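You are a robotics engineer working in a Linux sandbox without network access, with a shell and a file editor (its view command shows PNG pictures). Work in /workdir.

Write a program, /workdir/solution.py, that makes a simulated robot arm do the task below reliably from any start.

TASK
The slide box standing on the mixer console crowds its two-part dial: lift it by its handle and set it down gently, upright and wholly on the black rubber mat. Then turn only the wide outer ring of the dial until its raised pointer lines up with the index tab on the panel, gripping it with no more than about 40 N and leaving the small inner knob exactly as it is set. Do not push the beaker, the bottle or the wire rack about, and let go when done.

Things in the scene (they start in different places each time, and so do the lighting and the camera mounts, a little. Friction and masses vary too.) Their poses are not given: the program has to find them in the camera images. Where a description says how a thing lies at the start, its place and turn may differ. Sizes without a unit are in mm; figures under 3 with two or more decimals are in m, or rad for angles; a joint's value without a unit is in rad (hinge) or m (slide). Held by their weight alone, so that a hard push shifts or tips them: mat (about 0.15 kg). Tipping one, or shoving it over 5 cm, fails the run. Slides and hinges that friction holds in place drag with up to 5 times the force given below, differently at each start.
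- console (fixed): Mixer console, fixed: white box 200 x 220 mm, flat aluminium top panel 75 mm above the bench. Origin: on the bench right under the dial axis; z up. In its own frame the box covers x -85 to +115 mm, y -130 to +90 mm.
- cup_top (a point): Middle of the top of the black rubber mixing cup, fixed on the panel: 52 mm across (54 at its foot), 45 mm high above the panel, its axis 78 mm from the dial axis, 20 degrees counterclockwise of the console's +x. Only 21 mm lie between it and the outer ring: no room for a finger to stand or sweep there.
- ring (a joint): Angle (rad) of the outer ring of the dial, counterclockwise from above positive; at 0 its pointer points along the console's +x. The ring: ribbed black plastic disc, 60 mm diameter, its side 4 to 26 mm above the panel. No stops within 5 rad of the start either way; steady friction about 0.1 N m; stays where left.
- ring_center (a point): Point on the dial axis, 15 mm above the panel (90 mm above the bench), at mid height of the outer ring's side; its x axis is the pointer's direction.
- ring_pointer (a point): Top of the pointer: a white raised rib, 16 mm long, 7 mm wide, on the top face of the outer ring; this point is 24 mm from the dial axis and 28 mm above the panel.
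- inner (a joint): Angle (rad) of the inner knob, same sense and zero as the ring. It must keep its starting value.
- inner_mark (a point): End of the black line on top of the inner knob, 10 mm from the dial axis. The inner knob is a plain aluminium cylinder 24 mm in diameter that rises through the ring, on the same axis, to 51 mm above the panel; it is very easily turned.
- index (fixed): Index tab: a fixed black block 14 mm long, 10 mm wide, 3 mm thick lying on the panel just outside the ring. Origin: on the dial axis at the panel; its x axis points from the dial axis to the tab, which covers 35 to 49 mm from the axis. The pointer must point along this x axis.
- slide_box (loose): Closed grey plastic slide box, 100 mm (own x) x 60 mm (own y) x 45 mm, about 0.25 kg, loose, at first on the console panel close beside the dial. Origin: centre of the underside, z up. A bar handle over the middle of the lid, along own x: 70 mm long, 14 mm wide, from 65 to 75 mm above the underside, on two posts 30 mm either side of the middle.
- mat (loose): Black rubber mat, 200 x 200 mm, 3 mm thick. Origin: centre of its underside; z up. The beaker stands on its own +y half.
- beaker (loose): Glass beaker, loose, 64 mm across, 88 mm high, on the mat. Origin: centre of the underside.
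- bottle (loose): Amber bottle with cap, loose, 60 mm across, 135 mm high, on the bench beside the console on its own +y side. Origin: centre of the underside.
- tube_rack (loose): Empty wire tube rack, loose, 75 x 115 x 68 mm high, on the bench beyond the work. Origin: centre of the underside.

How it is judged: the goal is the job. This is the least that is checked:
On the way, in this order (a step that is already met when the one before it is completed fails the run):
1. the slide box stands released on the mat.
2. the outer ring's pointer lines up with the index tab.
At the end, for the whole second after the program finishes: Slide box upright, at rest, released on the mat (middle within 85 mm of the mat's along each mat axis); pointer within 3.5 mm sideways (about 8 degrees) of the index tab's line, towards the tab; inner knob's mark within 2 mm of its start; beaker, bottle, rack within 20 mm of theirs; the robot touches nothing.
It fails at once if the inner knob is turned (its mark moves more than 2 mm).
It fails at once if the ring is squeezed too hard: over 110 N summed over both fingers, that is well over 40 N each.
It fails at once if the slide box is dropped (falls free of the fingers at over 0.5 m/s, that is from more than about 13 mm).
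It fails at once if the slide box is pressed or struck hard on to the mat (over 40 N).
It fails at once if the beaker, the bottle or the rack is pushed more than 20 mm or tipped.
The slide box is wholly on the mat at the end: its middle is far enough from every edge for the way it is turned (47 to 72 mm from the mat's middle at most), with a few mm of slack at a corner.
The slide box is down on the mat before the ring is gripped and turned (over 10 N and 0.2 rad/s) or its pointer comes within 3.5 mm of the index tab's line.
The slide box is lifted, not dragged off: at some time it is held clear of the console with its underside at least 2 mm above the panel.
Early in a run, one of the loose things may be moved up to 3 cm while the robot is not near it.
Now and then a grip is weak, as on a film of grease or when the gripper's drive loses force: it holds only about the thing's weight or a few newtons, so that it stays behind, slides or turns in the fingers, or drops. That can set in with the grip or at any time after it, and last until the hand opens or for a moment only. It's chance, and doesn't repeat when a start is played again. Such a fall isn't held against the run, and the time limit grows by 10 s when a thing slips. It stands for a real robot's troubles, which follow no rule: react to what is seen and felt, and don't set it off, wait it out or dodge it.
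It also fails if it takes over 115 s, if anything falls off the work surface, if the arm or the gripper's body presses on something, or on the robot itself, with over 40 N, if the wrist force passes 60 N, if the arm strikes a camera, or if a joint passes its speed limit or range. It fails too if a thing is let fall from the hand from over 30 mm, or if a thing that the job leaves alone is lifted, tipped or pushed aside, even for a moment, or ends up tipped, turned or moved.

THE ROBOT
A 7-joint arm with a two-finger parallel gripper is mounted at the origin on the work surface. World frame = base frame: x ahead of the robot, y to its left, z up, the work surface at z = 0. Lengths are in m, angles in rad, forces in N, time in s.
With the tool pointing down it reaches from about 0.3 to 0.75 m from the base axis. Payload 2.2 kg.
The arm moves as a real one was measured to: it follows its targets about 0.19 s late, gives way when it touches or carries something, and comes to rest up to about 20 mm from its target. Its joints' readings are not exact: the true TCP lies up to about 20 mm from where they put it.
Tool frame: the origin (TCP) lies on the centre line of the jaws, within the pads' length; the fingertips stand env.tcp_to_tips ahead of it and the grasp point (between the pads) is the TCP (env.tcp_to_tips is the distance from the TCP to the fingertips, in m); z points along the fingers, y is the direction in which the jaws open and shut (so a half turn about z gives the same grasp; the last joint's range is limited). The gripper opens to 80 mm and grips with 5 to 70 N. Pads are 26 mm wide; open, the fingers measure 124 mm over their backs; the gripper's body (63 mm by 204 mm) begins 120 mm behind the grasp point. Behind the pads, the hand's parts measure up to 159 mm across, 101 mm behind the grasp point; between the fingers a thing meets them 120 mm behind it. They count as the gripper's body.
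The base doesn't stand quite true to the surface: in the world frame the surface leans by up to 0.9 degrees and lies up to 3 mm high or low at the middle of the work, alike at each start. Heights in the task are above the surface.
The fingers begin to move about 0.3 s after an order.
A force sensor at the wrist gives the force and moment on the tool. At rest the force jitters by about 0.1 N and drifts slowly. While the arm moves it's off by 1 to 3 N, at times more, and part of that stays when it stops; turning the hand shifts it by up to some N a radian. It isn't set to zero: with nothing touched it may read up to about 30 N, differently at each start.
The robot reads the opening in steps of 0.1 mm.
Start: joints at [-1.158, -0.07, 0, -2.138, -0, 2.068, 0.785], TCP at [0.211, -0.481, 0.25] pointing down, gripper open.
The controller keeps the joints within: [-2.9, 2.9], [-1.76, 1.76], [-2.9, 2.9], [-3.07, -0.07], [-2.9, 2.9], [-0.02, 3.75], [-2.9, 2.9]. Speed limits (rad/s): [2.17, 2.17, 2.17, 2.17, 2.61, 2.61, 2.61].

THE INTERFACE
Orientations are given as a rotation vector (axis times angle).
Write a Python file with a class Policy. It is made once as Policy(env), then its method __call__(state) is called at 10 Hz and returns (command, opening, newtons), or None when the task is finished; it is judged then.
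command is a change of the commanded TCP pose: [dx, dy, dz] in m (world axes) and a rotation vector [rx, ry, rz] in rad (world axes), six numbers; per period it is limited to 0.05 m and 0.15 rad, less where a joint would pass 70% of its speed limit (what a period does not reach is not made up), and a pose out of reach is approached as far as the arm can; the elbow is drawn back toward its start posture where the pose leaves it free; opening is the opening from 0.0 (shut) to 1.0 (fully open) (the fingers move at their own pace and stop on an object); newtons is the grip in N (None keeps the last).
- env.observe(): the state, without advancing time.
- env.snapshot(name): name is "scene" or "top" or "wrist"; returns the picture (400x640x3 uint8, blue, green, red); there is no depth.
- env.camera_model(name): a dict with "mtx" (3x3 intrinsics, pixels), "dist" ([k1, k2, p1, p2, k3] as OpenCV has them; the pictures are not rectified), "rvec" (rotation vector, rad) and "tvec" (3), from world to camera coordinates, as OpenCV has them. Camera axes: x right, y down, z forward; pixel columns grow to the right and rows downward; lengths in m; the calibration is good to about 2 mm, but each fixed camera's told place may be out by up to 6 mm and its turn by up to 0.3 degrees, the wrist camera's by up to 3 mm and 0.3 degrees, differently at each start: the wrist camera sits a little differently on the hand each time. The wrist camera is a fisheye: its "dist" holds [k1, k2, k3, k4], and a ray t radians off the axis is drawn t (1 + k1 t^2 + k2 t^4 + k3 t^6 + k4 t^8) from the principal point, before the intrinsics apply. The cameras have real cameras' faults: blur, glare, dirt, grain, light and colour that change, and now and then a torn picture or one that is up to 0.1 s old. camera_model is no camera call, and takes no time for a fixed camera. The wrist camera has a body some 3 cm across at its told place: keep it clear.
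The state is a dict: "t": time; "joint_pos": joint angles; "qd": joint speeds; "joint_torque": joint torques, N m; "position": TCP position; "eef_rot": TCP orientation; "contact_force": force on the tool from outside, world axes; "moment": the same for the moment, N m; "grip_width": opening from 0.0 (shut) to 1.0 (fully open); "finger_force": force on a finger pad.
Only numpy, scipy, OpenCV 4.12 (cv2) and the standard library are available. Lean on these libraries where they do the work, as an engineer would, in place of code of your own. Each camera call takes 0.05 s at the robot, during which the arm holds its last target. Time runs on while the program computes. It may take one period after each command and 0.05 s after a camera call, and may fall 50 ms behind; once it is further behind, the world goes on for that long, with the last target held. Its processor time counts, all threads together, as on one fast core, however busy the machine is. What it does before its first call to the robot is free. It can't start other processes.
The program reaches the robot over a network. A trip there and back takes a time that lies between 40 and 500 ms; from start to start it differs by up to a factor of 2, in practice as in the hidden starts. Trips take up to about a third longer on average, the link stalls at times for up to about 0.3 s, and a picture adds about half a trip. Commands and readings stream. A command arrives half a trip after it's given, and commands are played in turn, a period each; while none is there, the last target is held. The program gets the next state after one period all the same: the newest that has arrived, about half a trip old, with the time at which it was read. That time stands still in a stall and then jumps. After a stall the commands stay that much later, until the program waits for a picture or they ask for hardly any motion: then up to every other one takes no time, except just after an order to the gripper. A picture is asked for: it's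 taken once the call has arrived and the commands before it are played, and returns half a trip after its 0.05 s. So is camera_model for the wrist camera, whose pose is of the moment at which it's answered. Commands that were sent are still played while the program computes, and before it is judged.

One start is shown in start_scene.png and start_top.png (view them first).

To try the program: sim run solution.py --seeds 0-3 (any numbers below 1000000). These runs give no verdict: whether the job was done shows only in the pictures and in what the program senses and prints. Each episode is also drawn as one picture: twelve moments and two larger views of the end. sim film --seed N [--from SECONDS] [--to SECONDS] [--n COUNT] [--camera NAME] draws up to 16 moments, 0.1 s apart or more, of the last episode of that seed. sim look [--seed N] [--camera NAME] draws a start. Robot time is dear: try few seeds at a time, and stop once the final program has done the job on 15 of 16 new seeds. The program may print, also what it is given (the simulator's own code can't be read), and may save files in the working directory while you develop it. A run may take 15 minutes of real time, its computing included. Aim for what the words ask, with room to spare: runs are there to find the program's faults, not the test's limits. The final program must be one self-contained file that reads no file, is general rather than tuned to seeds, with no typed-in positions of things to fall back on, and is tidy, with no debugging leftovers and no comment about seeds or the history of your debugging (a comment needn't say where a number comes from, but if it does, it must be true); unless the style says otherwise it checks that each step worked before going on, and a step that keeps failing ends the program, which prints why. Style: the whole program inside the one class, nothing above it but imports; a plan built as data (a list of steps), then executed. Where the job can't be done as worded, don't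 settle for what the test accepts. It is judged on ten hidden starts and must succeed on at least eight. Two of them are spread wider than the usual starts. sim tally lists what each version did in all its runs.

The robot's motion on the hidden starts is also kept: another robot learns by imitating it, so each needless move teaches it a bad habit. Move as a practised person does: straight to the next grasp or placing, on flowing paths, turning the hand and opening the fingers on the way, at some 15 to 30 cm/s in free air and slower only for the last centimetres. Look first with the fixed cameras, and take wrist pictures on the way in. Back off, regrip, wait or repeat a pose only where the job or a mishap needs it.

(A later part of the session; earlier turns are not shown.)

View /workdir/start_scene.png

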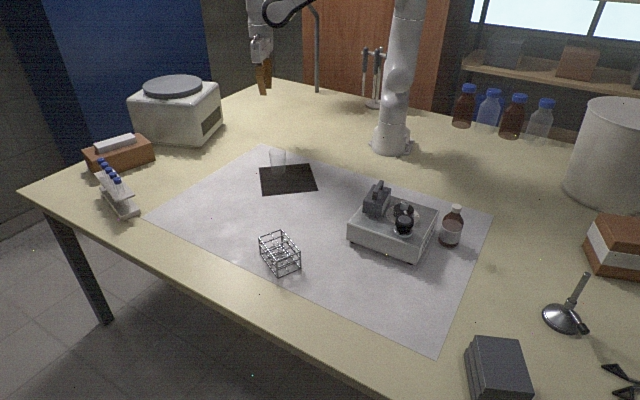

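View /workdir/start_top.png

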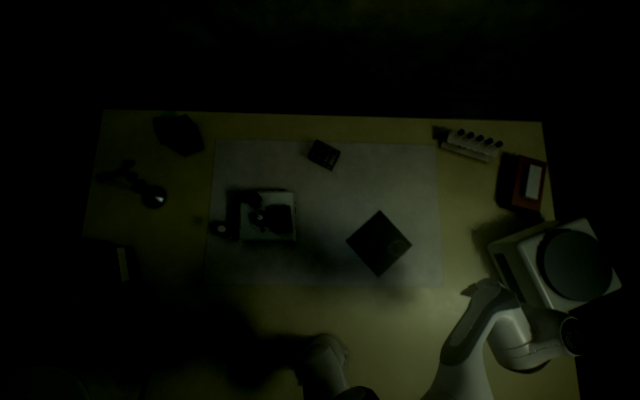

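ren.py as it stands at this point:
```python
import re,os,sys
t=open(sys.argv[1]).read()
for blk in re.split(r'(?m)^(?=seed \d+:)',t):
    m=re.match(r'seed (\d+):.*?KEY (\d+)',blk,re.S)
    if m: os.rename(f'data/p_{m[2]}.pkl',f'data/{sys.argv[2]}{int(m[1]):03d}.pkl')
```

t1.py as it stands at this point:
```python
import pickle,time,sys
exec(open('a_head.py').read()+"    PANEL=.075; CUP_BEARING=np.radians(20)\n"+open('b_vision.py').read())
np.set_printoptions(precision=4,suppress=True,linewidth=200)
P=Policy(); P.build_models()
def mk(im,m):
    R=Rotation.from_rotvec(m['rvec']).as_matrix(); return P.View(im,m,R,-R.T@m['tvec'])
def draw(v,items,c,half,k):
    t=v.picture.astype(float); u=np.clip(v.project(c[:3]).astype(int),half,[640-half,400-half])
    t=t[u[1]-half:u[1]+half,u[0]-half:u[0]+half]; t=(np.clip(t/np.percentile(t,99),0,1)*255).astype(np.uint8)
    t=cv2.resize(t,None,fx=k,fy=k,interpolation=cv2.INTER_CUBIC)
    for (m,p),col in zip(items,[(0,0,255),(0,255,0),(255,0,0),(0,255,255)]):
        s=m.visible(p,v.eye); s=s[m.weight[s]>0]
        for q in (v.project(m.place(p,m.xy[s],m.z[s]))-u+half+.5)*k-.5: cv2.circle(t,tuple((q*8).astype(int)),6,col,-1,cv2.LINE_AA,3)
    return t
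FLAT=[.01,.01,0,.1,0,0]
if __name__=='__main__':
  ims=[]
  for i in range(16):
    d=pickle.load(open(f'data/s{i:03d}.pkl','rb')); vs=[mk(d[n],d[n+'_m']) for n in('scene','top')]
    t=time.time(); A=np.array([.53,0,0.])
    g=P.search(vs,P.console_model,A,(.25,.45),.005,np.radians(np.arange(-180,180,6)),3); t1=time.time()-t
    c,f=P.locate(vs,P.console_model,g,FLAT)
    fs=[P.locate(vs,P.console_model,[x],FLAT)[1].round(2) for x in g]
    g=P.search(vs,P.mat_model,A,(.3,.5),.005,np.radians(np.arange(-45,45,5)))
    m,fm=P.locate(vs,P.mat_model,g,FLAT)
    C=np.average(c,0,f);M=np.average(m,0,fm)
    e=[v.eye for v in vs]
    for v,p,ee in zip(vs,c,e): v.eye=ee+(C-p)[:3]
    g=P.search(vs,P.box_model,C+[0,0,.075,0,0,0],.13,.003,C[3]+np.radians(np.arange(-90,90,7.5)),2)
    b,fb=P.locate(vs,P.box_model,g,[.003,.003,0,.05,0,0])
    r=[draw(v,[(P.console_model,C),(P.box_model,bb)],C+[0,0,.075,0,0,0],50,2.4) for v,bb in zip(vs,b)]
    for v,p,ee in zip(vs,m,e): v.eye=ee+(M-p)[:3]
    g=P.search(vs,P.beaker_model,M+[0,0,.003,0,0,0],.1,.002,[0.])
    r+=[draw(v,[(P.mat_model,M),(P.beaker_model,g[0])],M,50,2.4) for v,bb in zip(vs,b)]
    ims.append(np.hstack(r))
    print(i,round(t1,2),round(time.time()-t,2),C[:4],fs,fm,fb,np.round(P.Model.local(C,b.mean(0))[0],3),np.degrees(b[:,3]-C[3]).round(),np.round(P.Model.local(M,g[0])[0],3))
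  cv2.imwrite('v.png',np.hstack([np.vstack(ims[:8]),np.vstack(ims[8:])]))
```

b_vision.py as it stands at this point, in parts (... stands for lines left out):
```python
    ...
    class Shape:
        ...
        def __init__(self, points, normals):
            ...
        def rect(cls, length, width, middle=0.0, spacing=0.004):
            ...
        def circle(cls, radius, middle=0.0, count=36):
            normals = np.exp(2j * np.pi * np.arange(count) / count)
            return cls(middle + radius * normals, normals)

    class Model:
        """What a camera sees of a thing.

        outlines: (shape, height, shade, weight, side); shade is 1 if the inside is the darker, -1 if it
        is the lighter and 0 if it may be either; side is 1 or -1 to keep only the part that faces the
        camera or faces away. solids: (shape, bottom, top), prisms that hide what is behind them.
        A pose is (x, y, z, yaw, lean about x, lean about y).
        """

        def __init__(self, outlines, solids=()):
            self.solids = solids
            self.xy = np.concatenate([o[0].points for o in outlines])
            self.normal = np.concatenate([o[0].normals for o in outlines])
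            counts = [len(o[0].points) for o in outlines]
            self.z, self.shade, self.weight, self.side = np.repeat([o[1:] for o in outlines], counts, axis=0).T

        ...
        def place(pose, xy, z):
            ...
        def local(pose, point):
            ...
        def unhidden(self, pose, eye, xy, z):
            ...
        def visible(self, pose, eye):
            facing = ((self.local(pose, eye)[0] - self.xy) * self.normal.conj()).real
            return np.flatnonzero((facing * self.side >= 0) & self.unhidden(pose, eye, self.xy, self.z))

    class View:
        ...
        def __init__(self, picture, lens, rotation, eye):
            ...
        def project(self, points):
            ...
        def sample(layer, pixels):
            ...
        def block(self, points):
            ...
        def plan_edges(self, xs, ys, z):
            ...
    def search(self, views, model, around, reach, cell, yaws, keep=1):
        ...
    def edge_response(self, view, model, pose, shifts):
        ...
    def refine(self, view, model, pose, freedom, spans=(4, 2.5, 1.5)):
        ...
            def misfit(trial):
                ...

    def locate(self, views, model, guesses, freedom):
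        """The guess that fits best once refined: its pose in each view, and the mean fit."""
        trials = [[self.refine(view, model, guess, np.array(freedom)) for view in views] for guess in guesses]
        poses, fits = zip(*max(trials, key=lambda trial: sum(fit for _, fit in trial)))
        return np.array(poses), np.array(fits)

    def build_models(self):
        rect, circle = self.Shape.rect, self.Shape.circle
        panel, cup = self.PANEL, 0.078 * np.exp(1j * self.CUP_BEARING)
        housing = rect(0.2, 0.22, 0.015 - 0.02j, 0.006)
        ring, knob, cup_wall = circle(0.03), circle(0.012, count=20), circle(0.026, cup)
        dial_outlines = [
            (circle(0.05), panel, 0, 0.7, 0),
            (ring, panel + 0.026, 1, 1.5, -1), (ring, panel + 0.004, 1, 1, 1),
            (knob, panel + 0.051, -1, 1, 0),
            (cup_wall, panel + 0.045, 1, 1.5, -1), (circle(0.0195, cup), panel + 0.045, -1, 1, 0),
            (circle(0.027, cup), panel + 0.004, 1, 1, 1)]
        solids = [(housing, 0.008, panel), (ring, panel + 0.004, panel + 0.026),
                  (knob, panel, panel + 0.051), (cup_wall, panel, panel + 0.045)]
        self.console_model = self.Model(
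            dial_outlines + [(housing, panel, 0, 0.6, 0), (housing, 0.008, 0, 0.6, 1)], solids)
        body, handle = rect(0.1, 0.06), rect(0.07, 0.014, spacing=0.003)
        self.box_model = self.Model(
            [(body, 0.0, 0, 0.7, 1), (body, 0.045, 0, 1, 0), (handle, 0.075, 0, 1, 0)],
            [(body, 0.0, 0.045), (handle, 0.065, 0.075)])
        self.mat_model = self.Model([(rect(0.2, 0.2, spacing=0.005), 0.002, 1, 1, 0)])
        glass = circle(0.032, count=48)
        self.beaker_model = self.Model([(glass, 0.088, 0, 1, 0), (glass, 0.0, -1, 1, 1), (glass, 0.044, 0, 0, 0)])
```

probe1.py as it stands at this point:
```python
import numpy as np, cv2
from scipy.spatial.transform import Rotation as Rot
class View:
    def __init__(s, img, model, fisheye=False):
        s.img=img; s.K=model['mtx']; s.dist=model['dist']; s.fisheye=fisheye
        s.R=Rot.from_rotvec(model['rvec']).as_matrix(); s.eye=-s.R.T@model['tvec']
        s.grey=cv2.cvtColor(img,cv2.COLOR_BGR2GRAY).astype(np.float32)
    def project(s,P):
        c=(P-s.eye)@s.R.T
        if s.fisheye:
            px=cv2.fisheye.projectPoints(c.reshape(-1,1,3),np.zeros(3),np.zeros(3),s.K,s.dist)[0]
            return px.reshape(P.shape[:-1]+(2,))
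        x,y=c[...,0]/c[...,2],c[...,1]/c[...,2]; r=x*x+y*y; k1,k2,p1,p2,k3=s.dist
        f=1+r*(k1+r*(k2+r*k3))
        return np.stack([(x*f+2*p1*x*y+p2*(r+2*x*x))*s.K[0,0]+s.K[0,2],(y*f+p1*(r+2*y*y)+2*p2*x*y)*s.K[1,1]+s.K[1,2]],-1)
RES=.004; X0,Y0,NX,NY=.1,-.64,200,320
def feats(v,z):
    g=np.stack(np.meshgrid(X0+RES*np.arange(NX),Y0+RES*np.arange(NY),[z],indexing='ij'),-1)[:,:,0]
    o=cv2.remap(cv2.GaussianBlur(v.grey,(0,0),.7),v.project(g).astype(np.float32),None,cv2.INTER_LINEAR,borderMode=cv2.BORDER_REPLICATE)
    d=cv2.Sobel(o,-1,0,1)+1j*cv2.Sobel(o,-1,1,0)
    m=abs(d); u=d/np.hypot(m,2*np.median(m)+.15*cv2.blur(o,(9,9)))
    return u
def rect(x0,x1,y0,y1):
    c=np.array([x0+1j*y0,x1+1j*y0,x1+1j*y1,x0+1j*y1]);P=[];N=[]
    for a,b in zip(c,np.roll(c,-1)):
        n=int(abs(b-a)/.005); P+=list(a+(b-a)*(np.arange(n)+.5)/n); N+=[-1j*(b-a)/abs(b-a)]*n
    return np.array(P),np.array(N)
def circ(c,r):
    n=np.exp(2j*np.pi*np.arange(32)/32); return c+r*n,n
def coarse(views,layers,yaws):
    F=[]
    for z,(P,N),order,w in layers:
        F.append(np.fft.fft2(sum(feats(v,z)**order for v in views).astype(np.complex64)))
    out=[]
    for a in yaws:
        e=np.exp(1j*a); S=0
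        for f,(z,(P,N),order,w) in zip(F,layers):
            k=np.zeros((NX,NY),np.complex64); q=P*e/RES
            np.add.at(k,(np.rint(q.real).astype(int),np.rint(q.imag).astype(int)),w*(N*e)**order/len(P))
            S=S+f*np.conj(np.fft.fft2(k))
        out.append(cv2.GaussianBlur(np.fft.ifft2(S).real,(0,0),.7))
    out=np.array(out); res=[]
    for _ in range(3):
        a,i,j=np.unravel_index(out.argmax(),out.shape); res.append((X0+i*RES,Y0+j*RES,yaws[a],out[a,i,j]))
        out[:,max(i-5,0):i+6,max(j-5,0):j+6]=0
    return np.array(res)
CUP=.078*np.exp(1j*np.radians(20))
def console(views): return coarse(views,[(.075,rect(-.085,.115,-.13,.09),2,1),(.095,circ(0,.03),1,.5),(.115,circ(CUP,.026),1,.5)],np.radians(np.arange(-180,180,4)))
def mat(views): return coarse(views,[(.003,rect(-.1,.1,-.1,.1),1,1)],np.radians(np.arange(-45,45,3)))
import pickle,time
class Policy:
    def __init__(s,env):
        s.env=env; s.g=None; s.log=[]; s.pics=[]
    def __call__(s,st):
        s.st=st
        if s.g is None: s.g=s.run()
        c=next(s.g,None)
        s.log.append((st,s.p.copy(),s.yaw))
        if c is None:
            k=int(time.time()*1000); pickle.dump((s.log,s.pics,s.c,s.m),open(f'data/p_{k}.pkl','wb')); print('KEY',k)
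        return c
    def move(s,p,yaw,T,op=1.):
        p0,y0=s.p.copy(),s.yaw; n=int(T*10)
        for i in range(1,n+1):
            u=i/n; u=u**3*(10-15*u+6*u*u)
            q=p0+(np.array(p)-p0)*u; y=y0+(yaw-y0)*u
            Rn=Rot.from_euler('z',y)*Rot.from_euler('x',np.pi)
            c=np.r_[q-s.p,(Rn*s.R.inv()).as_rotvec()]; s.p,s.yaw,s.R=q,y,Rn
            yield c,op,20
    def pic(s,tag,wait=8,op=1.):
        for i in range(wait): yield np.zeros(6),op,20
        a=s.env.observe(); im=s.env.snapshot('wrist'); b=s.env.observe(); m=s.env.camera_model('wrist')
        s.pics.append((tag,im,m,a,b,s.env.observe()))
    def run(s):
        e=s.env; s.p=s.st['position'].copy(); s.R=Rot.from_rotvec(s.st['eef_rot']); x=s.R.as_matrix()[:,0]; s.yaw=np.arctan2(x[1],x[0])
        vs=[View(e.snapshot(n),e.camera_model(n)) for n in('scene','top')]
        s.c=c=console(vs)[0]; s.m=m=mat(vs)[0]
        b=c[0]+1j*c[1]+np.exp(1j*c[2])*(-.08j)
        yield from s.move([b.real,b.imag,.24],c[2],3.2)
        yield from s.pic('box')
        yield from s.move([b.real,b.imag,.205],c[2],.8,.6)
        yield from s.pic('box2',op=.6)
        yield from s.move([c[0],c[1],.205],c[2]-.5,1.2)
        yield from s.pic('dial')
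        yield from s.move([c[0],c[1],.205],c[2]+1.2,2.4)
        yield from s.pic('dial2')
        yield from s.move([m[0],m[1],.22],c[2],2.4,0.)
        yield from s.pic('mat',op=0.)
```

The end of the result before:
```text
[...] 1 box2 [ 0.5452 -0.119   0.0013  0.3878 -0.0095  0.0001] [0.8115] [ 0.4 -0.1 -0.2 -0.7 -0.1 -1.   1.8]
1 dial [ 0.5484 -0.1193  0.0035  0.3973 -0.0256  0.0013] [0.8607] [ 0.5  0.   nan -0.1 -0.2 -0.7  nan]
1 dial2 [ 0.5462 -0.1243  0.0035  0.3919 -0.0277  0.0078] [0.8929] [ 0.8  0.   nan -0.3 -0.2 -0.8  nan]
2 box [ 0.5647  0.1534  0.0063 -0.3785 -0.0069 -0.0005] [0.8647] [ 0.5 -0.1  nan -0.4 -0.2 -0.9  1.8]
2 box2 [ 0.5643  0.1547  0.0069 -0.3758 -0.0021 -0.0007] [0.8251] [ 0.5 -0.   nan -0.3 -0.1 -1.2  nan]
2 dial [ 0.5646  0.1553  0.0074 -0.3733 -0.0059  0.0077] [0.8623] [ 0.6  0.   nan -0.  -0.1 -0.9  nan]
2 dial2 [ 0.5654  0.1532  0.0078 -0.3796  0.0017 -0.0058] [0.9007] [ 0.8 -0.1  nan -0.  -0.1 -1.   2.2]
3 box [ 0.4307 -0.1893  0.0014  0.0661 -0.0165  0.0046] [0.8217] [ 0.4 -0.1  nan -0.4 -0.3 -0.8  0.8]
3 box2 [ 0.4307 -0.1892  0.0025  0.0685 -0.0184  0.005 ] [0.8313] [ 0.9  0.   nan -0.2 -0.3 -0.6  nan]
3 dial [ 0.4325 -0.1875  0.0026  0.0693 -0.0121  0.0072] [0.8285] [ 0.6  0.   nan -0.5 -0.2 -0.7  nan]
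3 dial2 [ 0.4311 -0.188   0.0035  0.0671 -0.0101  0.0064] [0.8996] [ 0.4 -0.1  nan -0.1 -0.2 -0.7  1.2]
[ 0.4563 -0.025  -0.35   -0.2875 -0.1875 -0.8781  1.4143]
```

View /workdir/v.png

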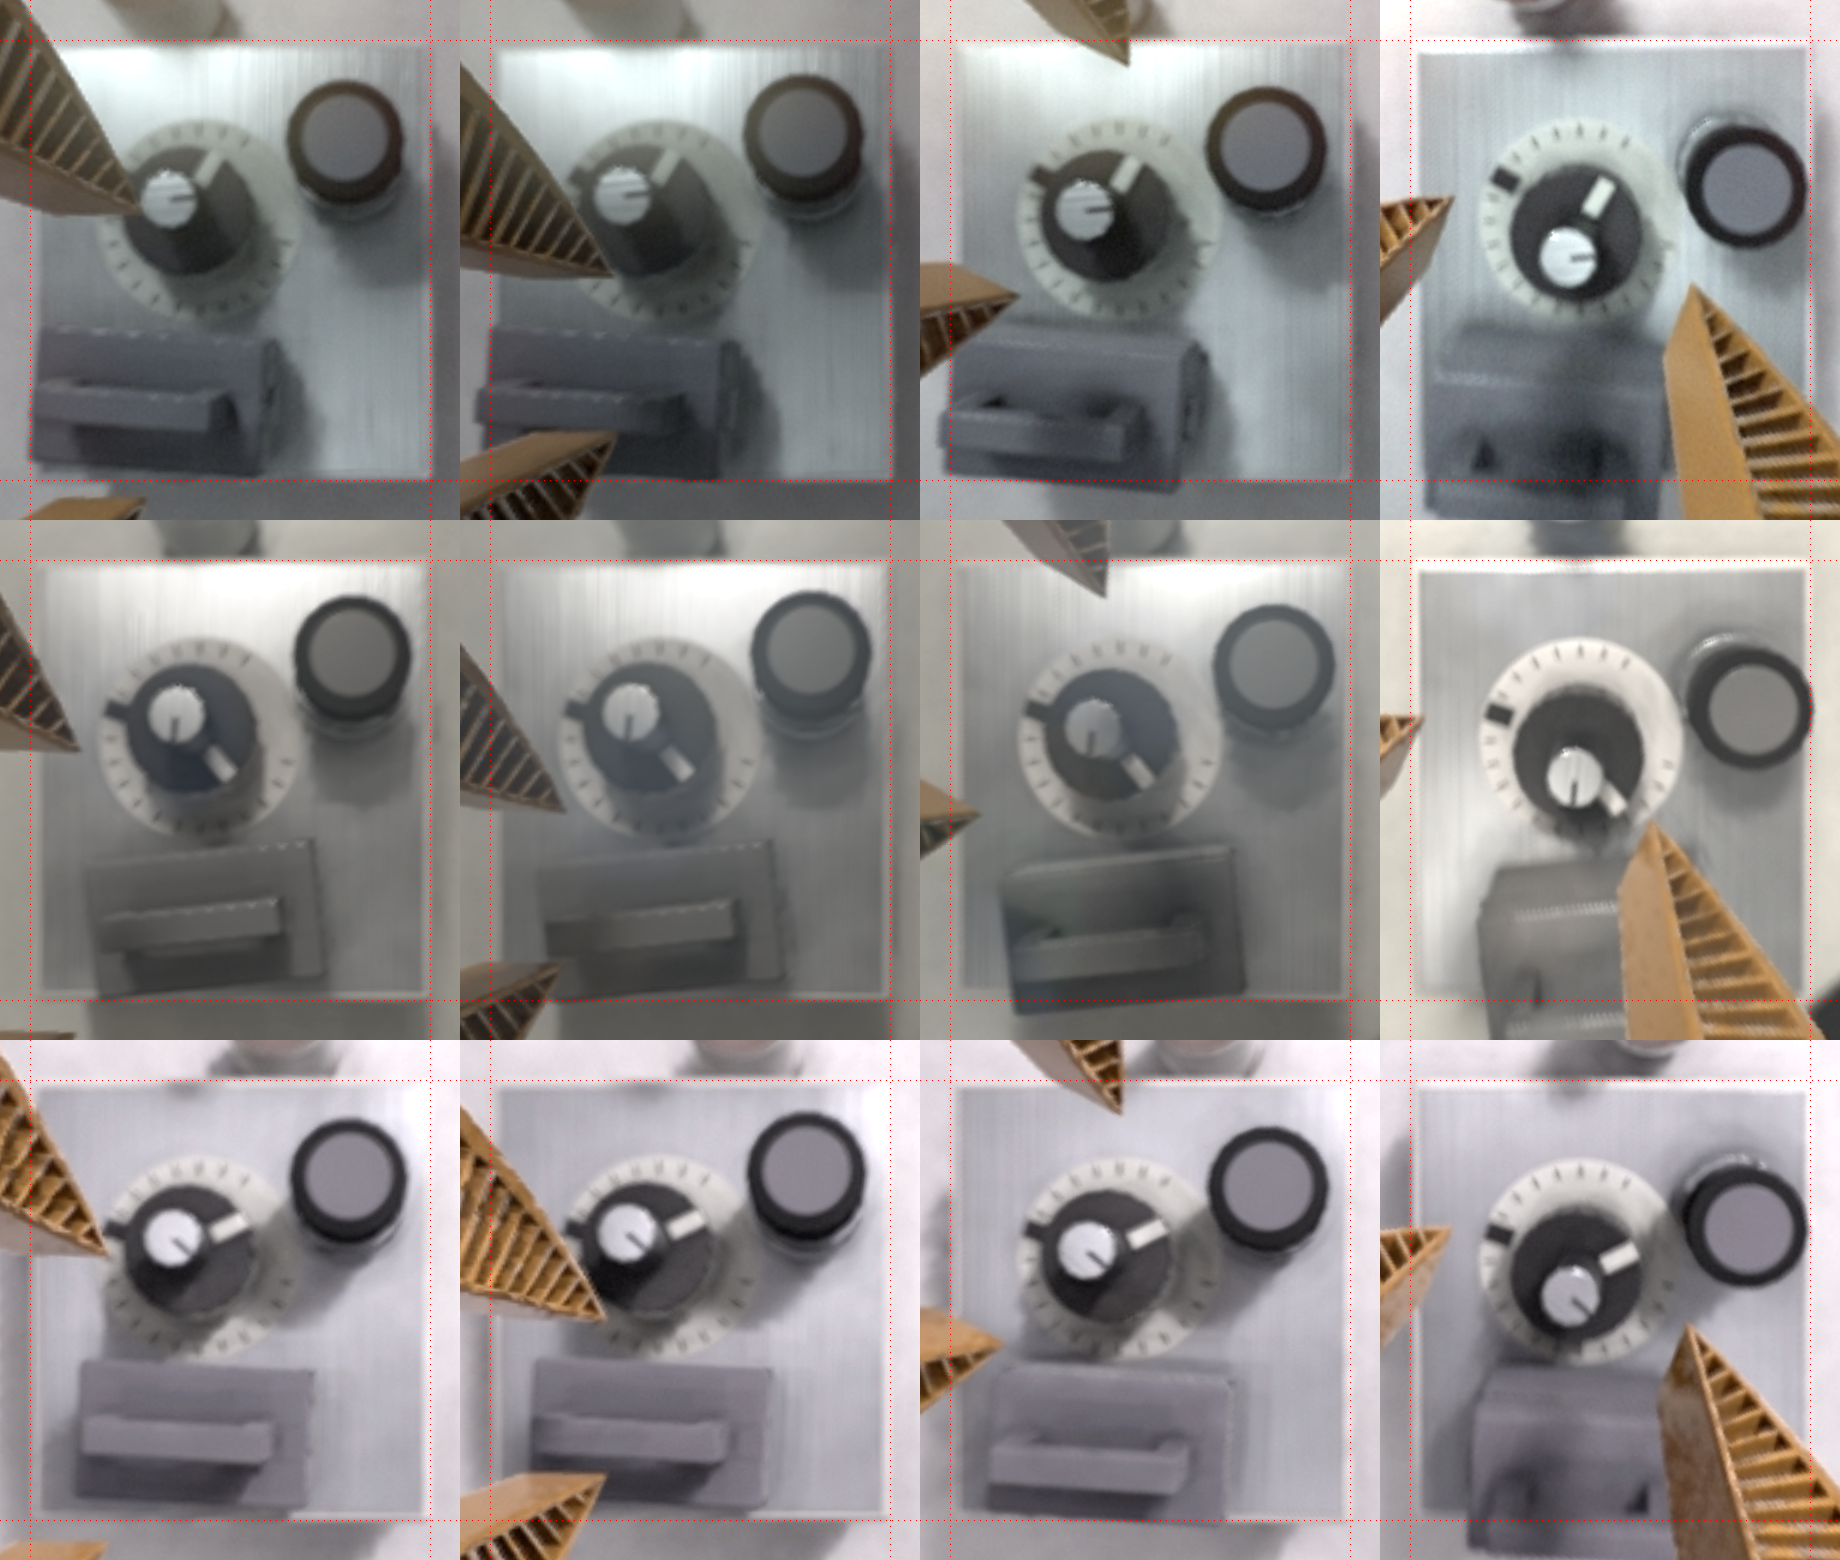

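```bash
cd /workdir; cat > a_head.py <<'E'
import numpy as np
import cv2
from scipy import fft
from scipy.optimize import least_squares
from scipy.spatial.transform import Rotation


class Policy:
    """Moves the slide box from the console to the mat, then turns the dial's outer ring to the index tab.

    The fixed cameras give the layout. Each grasp and the placing are then measured with the wrist camera,
    in the frame of the arm's own readings, so that the error of those readings drops out.
    Points in the level plane are complex numbers, x + iy.
    """

    PERIOD = 0.1
    PANEL = 0.075                   # height of the console's panel
    MAT = 0.003                     # thickness of the mat
    CUP_BEARING = np.radians(20)
    HANDLE_GRASP = 0.073            # TCP above the box's underside
    RING_TIPS = 0.011               # fingertips above the panel: over the tab, well down the ring's side
    WIDEST_SWEEP = np.radians(104)  # the most that the fingers can turn while both stay clear of the cup
    ALIGNED = np.radians(3)
    BOX_GRIP, RING_GRIP = 40.0, 32.0
    JAW_SPAN, HANDLE_OPENING = 0.08, 0.6
    CRUISE = 0.27
    TRIES = 4

    class Setback(Exception):
        """A step did not do what it should."""

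    def __init__(self, env):
        self.env = env
        self.build_models()
        # name, action, the step to take up again if it fails
        self.plan = [
            ("survey", self.survey, "survey"),
            ("sight box", self.sight_box, "find box"),
            ("grasp box", self.grasp_box, "sight box"),
            ("carry box", self.carry_box, "sight box"),
            ("sight mat", self.sight_mat, "sight mat"),
            ("set box down", self.set_box_down, "sight box"),
            ("release box", self.release_box, "sight box"),
            ("sight dial", self.sight_dial, "sight dial"),
            ("straddle ring", self.straddle_ring, "sight dial"),
            ("turn ring", self.turn_ring, "sight dial"),
            ("withdraw", self.withdraw, "withdraw"),
        ]
        self.commands = self.execute()

    def __call__(self, state):
        self.state = state
        return next(self.commands, None)

E
python3 - <<'E'
s=open('b_vision.py').read()
i=s.index('    def build_models')
s=s[:i]+'''    def build_models(self):
        rect, circle = self.Shape.rect, self.Shape.circle
        panel, cup = self.PANEL, 0.078 * np.exp(1j * self.CUP_BEARING)
        housing = rect(0.2, 0.22, 0.015 - 0.02j, 0.006)
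        ring, knob, cup_wall = circle(0.03), circle(0.012, count=20), circle(0.026, cup)
        dial = [(circle(0.0505), panel, 0, 0.7, "all"), (knob, panel + 0.051, -1, 1, "all"),
                (ring, panel + 0.026, 1, 1.5, "far"), (ring, panel + 0.004, 1, 0.5, "near"),
                (cup_wall, panel + 0.045, 1, 1.5, "far"), (circle(0.0188, cup), panel + 0.045, -1, 1, "all")]
        solids = [(housing, 0.008, panel), (ring, panel + 0.004, panel + 0.026),
                  (knob, panel, panel + 0.051), (cup_wall, panel, panel + 0.045)]
        self.dial_model = self.Model(dial, solids)
        self.console_model = self.Model(dial + [(housing, panel, 0, 0.6, "all"), (housing, 0.008, 0, 0.6, "near")], solids)
        body, handle = rect(0.1, 0.06), rect(0.07, 0.014, spacing=0.003)
        self.box_model = self.Model(
            [(body, 0.0, 0, 0.7, "near"), (body, 0.045, 0, 1, "all"), (handle, 0.075, 0, 1, "all")],
            [(body, 0.0, 0.045), (handle, 0.065, 0.075)])
        self.mat_model = self.Model([(rect(0.2, 0.2, spacing=0.005), self.MAT, 1, 1, "all")])
        glass = circle(0.031, count=48)
        self.beaker_model = self.Model([(glass, 0.091, 0, 1, "all"), (glass, 0.004, -1, 1.5, "near")]
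                                       + [(glass, z, -1, 2, "flanks") for z in (0.02, 0.04, 0.06)])

    def bar_profile(self, view, radii, height, half_width):
        """For each degree round the dial, how much lighter a radial bar there is than both its sides; NaN if hidden."""
        across = np.array([-0.4, 0, 0.4]) * half_width, np.array([1.6, 2.0]) * half_width
        turns = np.exp(1j * np.radians(np.arange(360)))[:, None, None]
        xy = turns * (radii[:, None] + 1j * np.r_[across[0], across[1], -across[1]])
        pixels = view.project(self.Model.place(self.console, xy, self.PANEL + height))
        seen = self.dial_model.unhidden(self.console, view.eye, xy, self.PANEL + height) & (view.sample(view.free, pixels) > 0.9)
        grey = view.sample(view.grey, pixels)
        bar, left, right = (grey[..., part].mean(2) for part in (slice(0, 3), slice(3, 5), slice(5, 7)))
        contrast = (2 * bar - left - right - np.sign(2 * bar - left - right) * 0.5 * abs(left - right)) / (2 * grey.mean() + 1)
        used = seen[..., :3].all(2)
        return np.where(used.sum(1) >= 2, (contrast * used).sum(1) / np.maximum(used.sum(1), 1), np.nan)

    @staticmethod
    def peak(profile):
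        """The angle of a profile's peak, and whether it stands clear of everything else."""
        profile = np.nan_to_num(profile)
        top = profile.argmax()
        offset = (np.arange(360) - top + 180) % 360 - 180
        weight = np.maximum(profile - 0.5 * profile[top], 0) * (abs(offset) <= 15)
        clear = profile[top] > max(0.08, 1.8 * profile[abs(offset) > 25].max())
        return np.radians(top + (offset * weight).sum() / (weight.sum() + 1e-9)), clear

    def read_dial(self, view):
        """The turn that would bring the pointer to the index tab, and whether both were plain to see."""
        self.tab_profiles.append(-np.nan_to_num(self.bar_profile(view, np.linspace(0.037, 0.047, 7), 0.003, 0.005)))
        tab, tab_clear = self.peak(np.mean(self.tab_profiles, axis=0))
        pointer, pointer_clear = self.peak(self.bar_profile(view, np.linspace(0.018, 0.028, 7), 0.028, 0.0035))
        return self.wrap(tab - pointer), tab_clear and pointer_clear

    def fit_dial(self, view, reach):
        """Update the console's pose from a wrist picture; False if the dial is not recognised."""
        guesses = [self.console]
        for rise in (-0.012, 0.0, 0.012) if reach > 0.02 else (0.0,):
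            guesses += self.search([view], self.dial_model, self.console[:3] + [0, 0, rise], reach, 0.002,
                                   self.console[3] + np.radians([-3, 0, 3]))
        (pose,), (fit,) = self.locate([view], self.dial_model, guesses, (0.01, 0.01, 0.01, 0.05, 0.008, 0.008))
        if fit > 0.6:
            self.console = pose
        return fit > 0.6

    def find_beaker(self, views, around, reach):
        """The beaker's place in the plane, among those at which it stands on the mat."""
        found = self.search(views, self.beaker_model, np.r_[around.real, around.imag, self.mat[2]], reach, 0.002, [0.0], 12)
        for pose in found:
            on_mat = self.Model.local(self.mat, pose)[0]
            if max(abs(on_mat.real), abs(on_mat.imag)) < 0.095:
                return self.flat(pose)
        return around

    def fixed_views(self):
        views = []
        for name in ("scene", "top"):
            lens = self.env.camera_model(name)
            rotation = Rotation.from_rotvec(lens["rvec"]).as_matrix()
            views.append(self.View(self.env.snapshot(name), lens, rotation, -rotation.T @ lens["tvec"]))
        return views

    def wrist_view(self):
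        """A wrist picture with the hand's own parts left out. The arm should be nearly at rest."""
        picture = self.env.snapshot("wrist")
        self.state = self.env.observe()
        position, turn = self.state["position"], Rotation.from_rotvec(self.state["eef_rot"]).as_matrix()
        view = self.View(picture, self.wrist_lens, self.wrist_turn @ turn.T, position + turn @ self.wrist_offset)
        # half width, distance behind the pad's face, distance ahead of the TCP
        finger = np.array([(0.008, 0, 0.019), (0.013, 0, -0.02), (0.013, 0.017, -0.02),
                           (0.015, 0.03, -0.06), (0.016, 0.04, -0.101), (0.016, 0, -0.101)]) + [0, self.gap() / 2, 0]
        for side in (1, -1):
            view.block(np.r_[finger * [1, side, 1], finger * [-1, side, 1]] @ turn.T + position)
        view.free[315:] = 0
        self.rebase()
        return view

'''
s=s.replace('''is the lighter and 0 if it may be either; side is 1 or -1 to keep only the part that faces the
        camera or faces away. solids''','''is the lighter and 0 if it may be either; side is the part of it that shows: "all", "near" the
        camera, "far" from it or the "flanks" between. solids''')
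s=s.replace('''            self.z, self.shade, self.weight, self.side = np.repeat([o[1:] for o in outlines], counts, axis=0).T
''','''            self.z, self.shade, self.weight = np.repeat([o[1:4] for o in outlines], counts, axis=0).T
            limits = {"all": (-2, 2), "near": (0, 2), "far": (-2, 0), "flanks": (-0.15, 0.15)}
            self.facing = np.repeat([limits[o[4]] for o in outlines], counts, axis=0).T
''')
s=s.replace('''            facing = ((self.local(pose, eye)[0] - self.xy) * self.normal.conj()).real
            return np.flatnonzero((facing * self.side >= 0) & self.unhidden(pose, eye, self.xy, self.z))
''','''            facing = np.cos(np.angle((self.local(pose, eye)[0] - self.xy) / self.normal))
            shown = np.flatnonzero((facing >= self.facing[0]) & (facing <= self.facing[1]))
            return shown[self.unhidden(pose, eye, self.xy[shown], self.z[shown])]
''')
open('b_vision.py','w').write(s)
E
cat > c_motion.py <<'E'
    # ------------------------------------------------------------------ motion

    @staticmethod
    def wrap(angle, period=2 * np.pi):
        return (angle + period / 2) % period - period / 2

    @staticmethod
    def flat(pose):
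        return complex(pose[0], pose[1])

    def gap(self):
        return self.state["grip_width"] * self.JAW_SPAN

    def measured(self):
        """The hand's pose as read, in the form of the things' poses: yaw is that of the tool's x axis."""
        x_axis, _, z_axis = Rotation.from_rotvec(self.state["eef_rot"]).as_matrix().T
        yaw = np.arctan2(x_axis[1], x_axis[0])
        return np.r_[self.state["position"], self.aim[3] + self.wrap(yaw - self.aim[3]), z_axis[1], -z_axis[0]]

    def start_arm(self):
        """Take over from the start pose; find the wrist camera's place on the hand and the delay of the link."""
        self.aim = np.zeros(6)      # where the hand should be
        self.aim = self.measured()
        self.trim = np.zeros(6)     # what is added to the aim to make up for the arm's friction and sag
        self.sent = [(self.state["t"], self.aim.copy())]
        self.opening, self.grip = 1.0, self.BOX_GRIP
        turn = Rotation.from_rotvec(self.state["eef_rot"]).as_matrix()
        asked = self.env.observe()["t"]
        self.wrist_lens = self.env.camera_model("wrist")
        self.lag = 0.24 + np.clip(self.env.observe()["t"] - asked, 0.04, 0.5)
        rotation = Rotation.from_rotvec(self.wrist_lens["rvec"]).as_matrix()
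        self.wrist_turn = rotation @ turn
        self.wrist_offset = turn.T @ (-rotation.T @ self.wrist_lens["tvec"] - self.state["position"])

    def rebase(self):
        """With the arm at rest: take where it is as the aim, and the force it reads as zero."""
        self.aim = self.measured()
        self.trim = self.sent[-1][1] - self.aim
        self.sent = [(self.state["t"] - 1.0, self.sent[-1][1]), (self.state["t"], self.sent[-1][1])]
        self.force_zero = self.state["contact_force"].copy()

    def force(self):
        return self.state["contact_force"] - self.force_zero

    def command(self, servo=0.0):
        """One period's command towards the aim. servo: 1 for each of the pose's numbers that is to be trimmed."""
        times, poses = (np.array(column) for column in zip(*self.sent[-20:]))
        before, due, after = (np.array([np.interp(self.state["t"] - self.lag + dt, times, p) for p in poses.T])
                              for dt in (-0.1, 0.0, 0.1))
        calm = 1 / (1 + ((after - before) / [0.008, 0.008, 0.008, 0.04, 0.04, 0.04]) ** 2)
        self.trim += 0.2 * np.asarray(servo) * calm * (due - self.measured() - self.trim)
        self.trim = np.clip(self.trim, -self.TRIM_LIMIT, self.TRIM_LIMIT)
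        last = self.sent[-1][1]
        step = self.aim + self.trim - last
        step /= max(1.0, np.linalg.norm(step[:3]) / 0.045, np.linalg.norm(step[3:]) / 0.14)
        old, new = (Rotation.from_rotvec([p[4], p[5], 0]) * Rotation.from_euler("z", p[3]) for p in (last, last + step))
        self.sent.append((max(self.state["t"], times[-1] + 0.05), last + step))
        return np.r_[step[:3], (new * old.inv()).as_rotvec()], self.opening, self.grip

    def hold(self, seconds, servo=0.0, until=lambda: False):
        """Keep the aim for so long, or until the condition is met; returns whether it was."""
        for _ in range(round(seconds / self.PERIOD)):
            if until():
                return True
            yield self.command(servo)
        return until()

    def glide(self, *legs, servo=0.0, watch=lambda: None):
        """Follow straight legs that flow into one another.

        A leg is (place, height, yaw, speed, overlap); None keeps a value, and overlap is the share of the
        leg before it that is still to run when it begins.
        """
        start = goal = self.aim.copy()
        parts, begin, duration = [], 0.0, 0.0
        for place, height, yaw, speed, overlap in legs:
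            place = self.flat(goal) if place is None else place
            after = np.array([place.real, place.imag, goal[2] if height is None else height,
                              goal[3] if yaw is None else yaw, 0, 0])
            change, goal = after - goal, after
            running = max(np.linalg.norm(change[:3]) / speed, abs(change[3]) / 1.1, 0.05)
            ramp = min(0.55, 0.75 * np.sqrt(running))
            begin += duration * (1 - overlap)
            duration = max(running, ramp) + ramp
            parts.append((change, begin, duration, ramp))
        end = max(begin + duration for _, begin, duration, _ in parts)
        for t in np.arange(1, np.ceil(end / self.PERIOD) + 1) * self.PERIOD:
            watch()
            self.aim = start + sum(change * self.progress(t - begin, duration, ramp) for change, begin, duration, ramp in parts)
            yield self.command(servo)

    @staticmethod
    def progress(t, duration, ramp):
        """The share of a leg that is done at time t, with a speed that rises and falls smoothly."""
        def run_up(time):
            time = max(time, 0.0)
            return time / 2 - ramp / (2 * np.pi) * np.sin(np.pi * time / ramp) if time < ramp else time - ramp / 2
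        return (run_up(t) - run_up(t - duration + ramp)) / (duration - ramp)

    def hand_yaw(self, yaw, place, sweep=0.0):
        """Of the yaws that give the same grasp, the nearest that the last joint can hold throughout the sweep."""
        options = self.aim[3] + self.wrap(yaw - self.aim[3], np.pi) + np.pi * np.array([0, -1, 1])
        return next(option for option in options
                    if all(-2.0 < end - np.angle(place) < 3.5 for end in (option, option + sweep)))

    def travel(self, place, height, yaw, watch=lambda: None):
        """Rise clear, then cross to a place at that height, turning on the way, and come to rest there."""
        rise = height - self.aim[2]
        legs = [(None, height, None, 0.2, 0), (place, None, yaw, self.CRUISE, 0.4 if rise > 0.02 else 1.0)]
        yield from self.glide(*legs, watch=watch)
        yield from self.hold(0.3)

    def expect_free(self):
        if np.linalg.norm(self.force()) > 12:
            raise self.Setback("the hand met something on its way")

    def descend(self, place, height, yaw, speed):
        """Line up with a place and go straight down to it."""
        far = abs(place - self.flat(self.aim)) > 0.015 or abs(yaw - self.aim[3]) > 0.3
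        yield from self.glide((place, None, yaw, 0.12, 0), (None, height, None, speed, 0.4 if far else 1.0),
                              servo=1.0, watch=self.expect_free)

    def close_on(self, width, newtons, servo=0.0):
        """Close the fingers and check that they hold something of this width."""
        self.opening, self.grip = 0.0, newtons
        yield from self.hold(0.5, servo)
        yield from self.hold(2.0, until=lambda: self.state["finger_force"] > 0.7 * newtons)
        if abs(self.gap() - width) > 0.006:
            raise self.Setback(f"the fingers closed to {self.gap() * 1000:.0f} mm")

    def open_to(self, opening):
        """Open the fingers and wait until they have let go."""
        free = min(self.gap() + 0.006, opening * self.JAW_SPAN - 0.002)
        self.opening = opening
        if not (yield from self.hold(2.5, until=lambda: self.gap() > free)):
            raise self.Setback("the fingers did not open")

E
cat > d_steps.py <<'E'
    # ------------------------------------------------------------------ the steps

    def execute(self):
        self.start_arm()
        names = [name for name, _, _ in self.plan]
        failures, index = dict.fromkeys(names, 0), 0
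        while index < len(self.plan):
            name, action, fallback = self.plan[index]
            try:
                yield from action()
                index += 1
            except self.Setback as reason:
                failures[name] += 1
                print(f"{self.state['t']:.1f} s, {name}: {reason}")
                if failures[name] == self.TRIES:
                    print(f"Giving up: '{name}' keeps failing.")
                    return
                index = names.index(fallback)
        print(f"Done after {self.state['t']:.1f} s.")

    def agree(self, views, eyes, poses, fits):
        """The mean of a thing's poses as the fixed cameras see it; the views are shifted to agree on it."""
        pose = np.average(poses, axis=0, weights=fits + 1e-6)
        for view, eye, seen in zip(views, eyes, poses):
            view.eye = eye + (pose - seen)[:3]
        return pose

    def survey(self):
        """Find the console, the box, the mat and the beaker with the fixed cameras."""
        views = self.fixed_views()
        eyes = [view.eye for view in views]
        workspace, level = np.array([0.53, 0.0, 0.0]), (0.01, 0.01, 0, 0.1, 0, 0)
        guesses = self.search(views, self.mat_model, workspace, (0.3, 0.5), 0.006, np.radians(np.arange(-45, 45, 6)))
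        mats, mat_fits = self.locate(views, self.mat_model, guesses, level)
        for yaws in (np.arange(-48, 49, 6), np.arange(54, 307, 6)):
            guesses = self.search(views, self.console_model, workspace, (0.25, 0.45), 0.005, np.radians(yaws), 2)
            consoles, fits = self.locate(views, self.console_model, guesses, level)
            if fits.max() > 0.65:
                break
        if fits.max() <= 0.65 or mat_fits.max() < 0.75:
            raise self.Setback("the console or the mat is not to be seen")
        self.console = self.agree(views, eyes, consoles, fits)
        guesses = self.search(views, self.box_model, self.console[:3] + [0, 0, self.PANEL], 0.13, 0.003,
                              self.console[3] + np.radians(np.arange(-90, 90, 9)))
        boxes, fits = self.locate(views, self.box_model, guesses, (0.003, 0.003, 0, 0.05, 0, 0))
        self.box, self.box_lost = np.average(boxes, axis=0, weights=fits + 1e-6), False
        self.mat = self.agree(views, eyes, mats, mat_fits)
        self.beaker = self.find_beaker(views, self.flat(self.mat), 0.1)
        self.tab_profiles, self.registered = [], False
        yield from ()

    def sight_box(self):
        """Come over the box and measure it; the first picture also ties the layout to the arm's readings."""
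        self.opening = self.HANDLE_OPENING
        place = self.flat(self.box)
        yield from self.travel(place, self.console[2] + 0.225, self.hand_yaw(self.box[3], place))
        view = self.wrist_view()
        if not self.registered:
            told = self.console
            if not self.fit_dial(view, 0.035):
                raise self.Setback("the dial is not to be seen")
            shift = (self.console - told) * [1, 1, 1, 0, 0, 0]
            self.box, self.mat, self.beaker = self.box + shift, self.mat + shift, self.beaker + self.flat(shift)
            self.turn_left, _ = self.read_dial(view)
            self.registered = True
        panel = self.Model.place(self.console, self.Model.local(self.console, self.box)[0], self.PANEL)[2]
        guesses = self.search([view], self.box_model, np.r_[self.box[:2], panel], 0.045, 0.002,
                              self.box[3] + np.radians(np.arange(-20, 21, 5)), 3)
        (pose,), (fit,) = self.locate([view], self.box_model, guesses, (0.005, 0.005, 0, 0.1, 0, 0))
        if fit < 0.5:
            raise self.Setback("the box is not to be seen")
        self.box = pose

    def grasp_box(self):
        place = self.flat(self.box)
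        yield from self.descend(place, self.box[2] + self.HANDLE_GRASP, self.hand_yaw(self.box[3], place), 0.12)
        yield from self.close_on(0.014, self.BOX_GRIP, servo=1.0)
        self.hang = self.measured()[2] - self.box[2]

    def expect_box(self):
        if self.gap() < 0.008:
            raise self.Setback("the box has slipped out of the fingers")

    def choose_spot(self):
        """The place and hand yaw for the box that leave most room to the mat's edges and the beaker, for little turning."""
        steps = np.arange(-0.06, 0.061, 0.004)
        spots = (steps[:, None] + 1j * steps)[..., None]
        turns = np.radians(np.arange(-90, 91, 3))
        heading = np.exp(1j * (self.aim[3] + turns - self.mat[3]))
        cos, sin = abs(heading.real), abs(heading.imag)
        to_edge = 0.1 - np.maximum(abs(spots.real) + 0.05 * cos + 0.03 * sin, abs(spots.imag) + 0.05 * sin + 0.03 * cos)
        beaker = (self.Model.local(self.mat, np.array([self.beaker.real, self.beaker.imag, 0]))[0] - spots) / heading
        to_beaker = np.hypot(np.maximum(abs(beaker.real) - 0.05, 0), np.maximum(abs(beaker.imag) - 0.03, 0)) - 0.032
        world = self.flat(self.mat) + spots * np.exp(1j * self.mat[3])
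        wrist = self.aim[3] + turns - np.angle(world)
        merit = (np.minimum(to_edge, 0.6 * to_beaker) - 0.005 * abs(turns) - 0.02 * abs(world - self.flat(self.aim))
                 - (wrist < -1.9) - (wrist > 3.4))
        i, j, k = np.unravel_index(merit.argmax(), merit.shape)
        return world[i, j, 0], self.aim[3] + turns[k]

    def carry_box(self):
        """Lift the box and bring it over the mat, high enough for what lies on the way."""
        place, yaw = self.choose_spot()
        ends = [self.Model.local(self.console, np.array([p.real, p.imag, 0]))[0] for p in (self.flat(self.aim), place)]
        passes_dial = ends[1].imag > -0.1 or ends[0].imag > -0.06
        underside = self.console[2] + (0.16 if passes_dial else 0.12)
        yield from self.travel(place, underside + self.hang, yaw, watch=self.expect_box)
        self.expect_box()

    def sight_mat(self):
        """Measure how the box hangs, and the mat and the beaker, which may have been moved."""
        view = self.wrist_view()
        held = self.aim - [0, 0, self.hang, 0, 0, 0]
        guesses = [held - [0, 0, slid, 0, 0, 0] for slid in (0, 0.006, 0.012)]
        (self.box,), (fit,) = self.locate([view], self.box_model, guesses, (0.003, 0.003, 0.003, 0.02, 0.02, 0.05))
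        corners = np.array([0.05 + 0.03j, 0.05 - 0.03j, -0.05 + 0.03j, -0.05 - 0.03j])
        view.block(self.Model.place(self.box, np.tile(corners, 2), np.repeat([0, 0.045], 4)))
        guesses = self.search([view], self.mat_model, self.mat[:3], 0.055, 0.004, self.mat[3] + np.radians(np.arange(-12, 13, 4)), 2)
        (mat,), (fit,) = self.locate([view], self.mat_model, guesses, (0.01, 0.01, 0.01, 0.1, 0.008, 0.008))
        if fit < 0.75:
            raise self.Setback("the mat is not to be seen")
        on_mat = self.Model.local(self.mat, np.array([self.beaker.real, self.beaker.imag, 0]))[0]
        self.mat = mat
        self.beaker = self.find_beaker([view], self.flat(mat) + on_mat * np.exp(1j * mat[3]), 0.036)
        yield from ()

    def set_box_down(self):
        """Lower the box briskly to just above the mat, then slowly until the mat takes its weight."""
        place, yaw = self.choose_spot()
        floor = self.Model.place(self.mat, self.Model.local(self.mat, np.array([place.real, place.imag, 0]))[0], self.MAT)[2]
        touch = floor + self.hang
        yield from self.descend(place, touch + 0.008, yaw, 0.16)
        while self.force()[2] < 5:
            self.expect_box()
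            if self.aim[2] < touch - 0.025:
                raise self.Setback("the box does not meet the mat")
            self.aim[2] -= 0.0018 if self.aim[2] > touch - 0.002 else 0.0008
            yield self.command()

    def release_box(self):
        yield from self.open_to(self.HANDLE_OPENING)
        view = self.wrist_view()
        guesses = self.search([view], self.box_model, np.r_[self.aim[:2], self.mat[2] + self.MAT], 0.02, 0.002,
                              self.aim[3] + np.radians([-6, 0, 6]))
        (self.box,), (fit,) = self.locate([view], self.box_model, guesses, (0.005, 0.005, 0.003, 0.1, 0, 0))

    def next_stroke(self):
        """The hand yaw at which to grip the ring and the sweep from there, in the arc that the cup leaves free."""
        sweep = self.turn_left / np.ceil(abs(self.turn_left) / self.WIDEST_SWEEP + 1e-9)
        half_arc = max(abs(sweep) / 2, np.radians(40))
        middle = self.hand_yaw(self.console[3] + self.CUP_BEARING - half_arc, self.flat(self.console), 2 * half_arc) + half_arc
        return np.clip(self.aim[3], middle - half_arc + max(-sweep, 0), middle + half_arc - max(sweep, 0)), sweep

    def dial_axis(self):
        return self.Model.place(self.console, np.array(0j), self.PANEL + self.RING_TIPS + self.env.tcp_to_tips)

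    def sight_dial(self):
        self.opening = 1.0
        axis = self.dial_axis()
        yield from self.travel(self.flat(axis), axis[2] + 0.08, self.next_stroke()[0])
        view = self.wrist_view()
        if not self.fit_dial(view, 0.015):
            raise self.Setback("the dial is not to be seen")
        turn, clear = self.read_dial(view)
        if not clear:
            raise self.Setback("the pointer or the tab is not to be seen")
        self.turn_left = turn

    def straddle_ring(self):
        if abs(self.turn_left) > self.ALIGNED:
            axis = self.dial_axis()
            yield from self.descend(self.flat(axis), axis[2], self.next_stroke()[0], 0.09)

    def turn_ring(self):
        """Turn the ring in as few strokes as the cup allows, reading the dial after each."""
        while abs(self.turn_left) > self.ALIGNED:
            yaw, sweep = self.next_stroke()
            axis = self.dial_axis()
            if abs(yaw - self.aim[3]) > 0.02:
                yield from self.glide((self.flat(axis), axis[2], yaw, 0.05, 0), servo=1.0, watch=self.expect_free)
            yield from self.close_on(0.06, self.RING_GRIP, servo=1.0)
            yield from self.glide((None, None, self.measured()[3] + sweep, 1.0, 0), servo=(0, 0, 0, 1, 0, 0))
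            yield from self.hold(0.2, servo=(0, 0, 0, 1, 0, 0))
            yield from self.open_to(1.0)
            view = self.wrist_view()
            seen = self.fit_dial(view, 0.008)
            turn, clear = self.read_dial(view)
            self.turn_left -= sweep
            if not (seen and clear):
                raise self.Setback("the pointer is hidden from here")
            self.turn_left = turn

    def withdraw(self):
        yield from self.glide((None, self.dial_axis()[2] + 0.08, None, 0.18, 0))
        yield from self.hold(0.3)
E
sed -i 's/"sight box", self.sight_box, "find box"/"sight box", self.sight_box, "sight box"/; s/^    TRIES = 4/    TRIM_LIMIT = np.array([0.03, 0.03, 0.03, 0.1, 0.05, 0.05])\n    TRIES = 4/' a_head.py
cat > z_log.py <<'E'


import pickle, time, sys
class Policy(Policy):
    def __init__(s, env):
        s._log=[]; s._views=[]; s._step=''; s._ev=[]
        super().__init__(env)
        def wrap(n,a):
            def g(*k):
                s._step=n; s._ev.append((n,s.state['t'])); return (yield from a(*k))
            return g
        s.plan=[(p[0],wrap(p[0],p[1]))+tuple(p[2:]) for p in s.plan]
    def _snap(s): return {k:np.copy(getattr(s,k)) for k in('console','box','mat','beaker','turn_left','hang') if hasattr(s,k)}
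    def _rec(s,v): s._views.append(dict(step=s._step,pic=v.picture,lens=v.lens,R=v.rotation,eye=v.eye.copy(),free=v.free.astype(np.uint8),st=s.state,fits=[],pre=s._snap(),dial=None))
    def fixed_views(s):
        vs=super().fixed_views(); [s._rec(v) for v in vs]; return vs
    def wrist_view(s):
        v=super().wrist_view(); s._rec(v); return v
    def locate(s,views,model,g,fr):
        p,f=super().locate(views,model,g,fr); n=[k for k,m in vars(s).items() if m is model][0]
        s._views[-1]['fits'].append((n,p,f)); return p,f
    def read_dial(s,v):
        r=super().read_dial(v); s._views[-1]['dial']=r; return r
    def __call__(s,st):
        try: c=super().__call__(st)
        except Exception:
            import traceback; traceback.print_exc(file=sys.stdout); c=None
        if s._views and 'post' not in s._views[-1]: s._views[-1]['post']=s._snap()
        s._log.append((s._step,s.state,s.aim.copy(),s.trim.copy(),s.measured(),s.opening,getattr(s,'force_zero',st['contact_force'])))
        if c is None:
            fin=s.env.snapshot('wrist'),s.env.snapshot('scene')
            k=int(time.time()*1000); pickle.dump(dict(log=s._log,views=s._views,ev=s._ev,fin=fin,lag=s.lag),open(f'data/p_{k}.pkl','wb')); print('KEY',k)
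        return c
E
cat > build.sh <<'E'
cat a_head.py d_steps.py > solution.py; echo >> solution.py; cat c_motion.py b_vision.py | sed -e :a -e '/^\n*$/{$d;N;ba' -e '}' >> solution.py; cat solution.py z_log.py > dev.py
E
cat > go.sh <<'E'
sh build.sh; sim run dev.py --seeds $1 > log.txt; cat log.txt >> all_logs.txt; python3 ren.py log.txt r; grep -v -e KEY -e printed: log.txt
E
cat > an.py <<'E'
import pickle,sys,numpy as np
np.set_printoptions(precision=1,suppress=True,linewidth=220,floatmode='fixed')
K=np.array([1e3,1e3,1e3,57.3,57.3,57.3])
def load(i): return pickle.load(open(f'data/r{int(i):03d}.pkl','rb'))
if __name__=='__main__':
  d=load(sys.argv[1]); print('lag',d['lag'],[(n,round(t,1)) for n,t in d['ev']])
  for v in d['views']:
    print(v['step'],round(v['st']['t'],2),'qd',round(abs(v['st']['qd']).max(),3),v['dial'] and (round(v['dial'][0]*57.3,1),v['dial'][1]))
    for n,p,f in v['fits']: print('    ',n,p[-1]*K,[round(x,2) for x in f.tolist()])
  if len(sys.argv)>2:
    for s,st,aim,trim,m,op,fz in d['log']:
        if float(sys.argv[2])<=st['t']<=float(sys.argv[3]): print(s[:9],'%.2f'%st['t'],(aim*K)[:4],(m-aim)*K,(trim*K)[:3],st['contact_force']-fz,'%.2f %.1f %.0f'%(st['moment'][2],st['grip_width']*80,st['finger_force']))
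E
sh go.sh 0; python3 an.py 0 4 60
```

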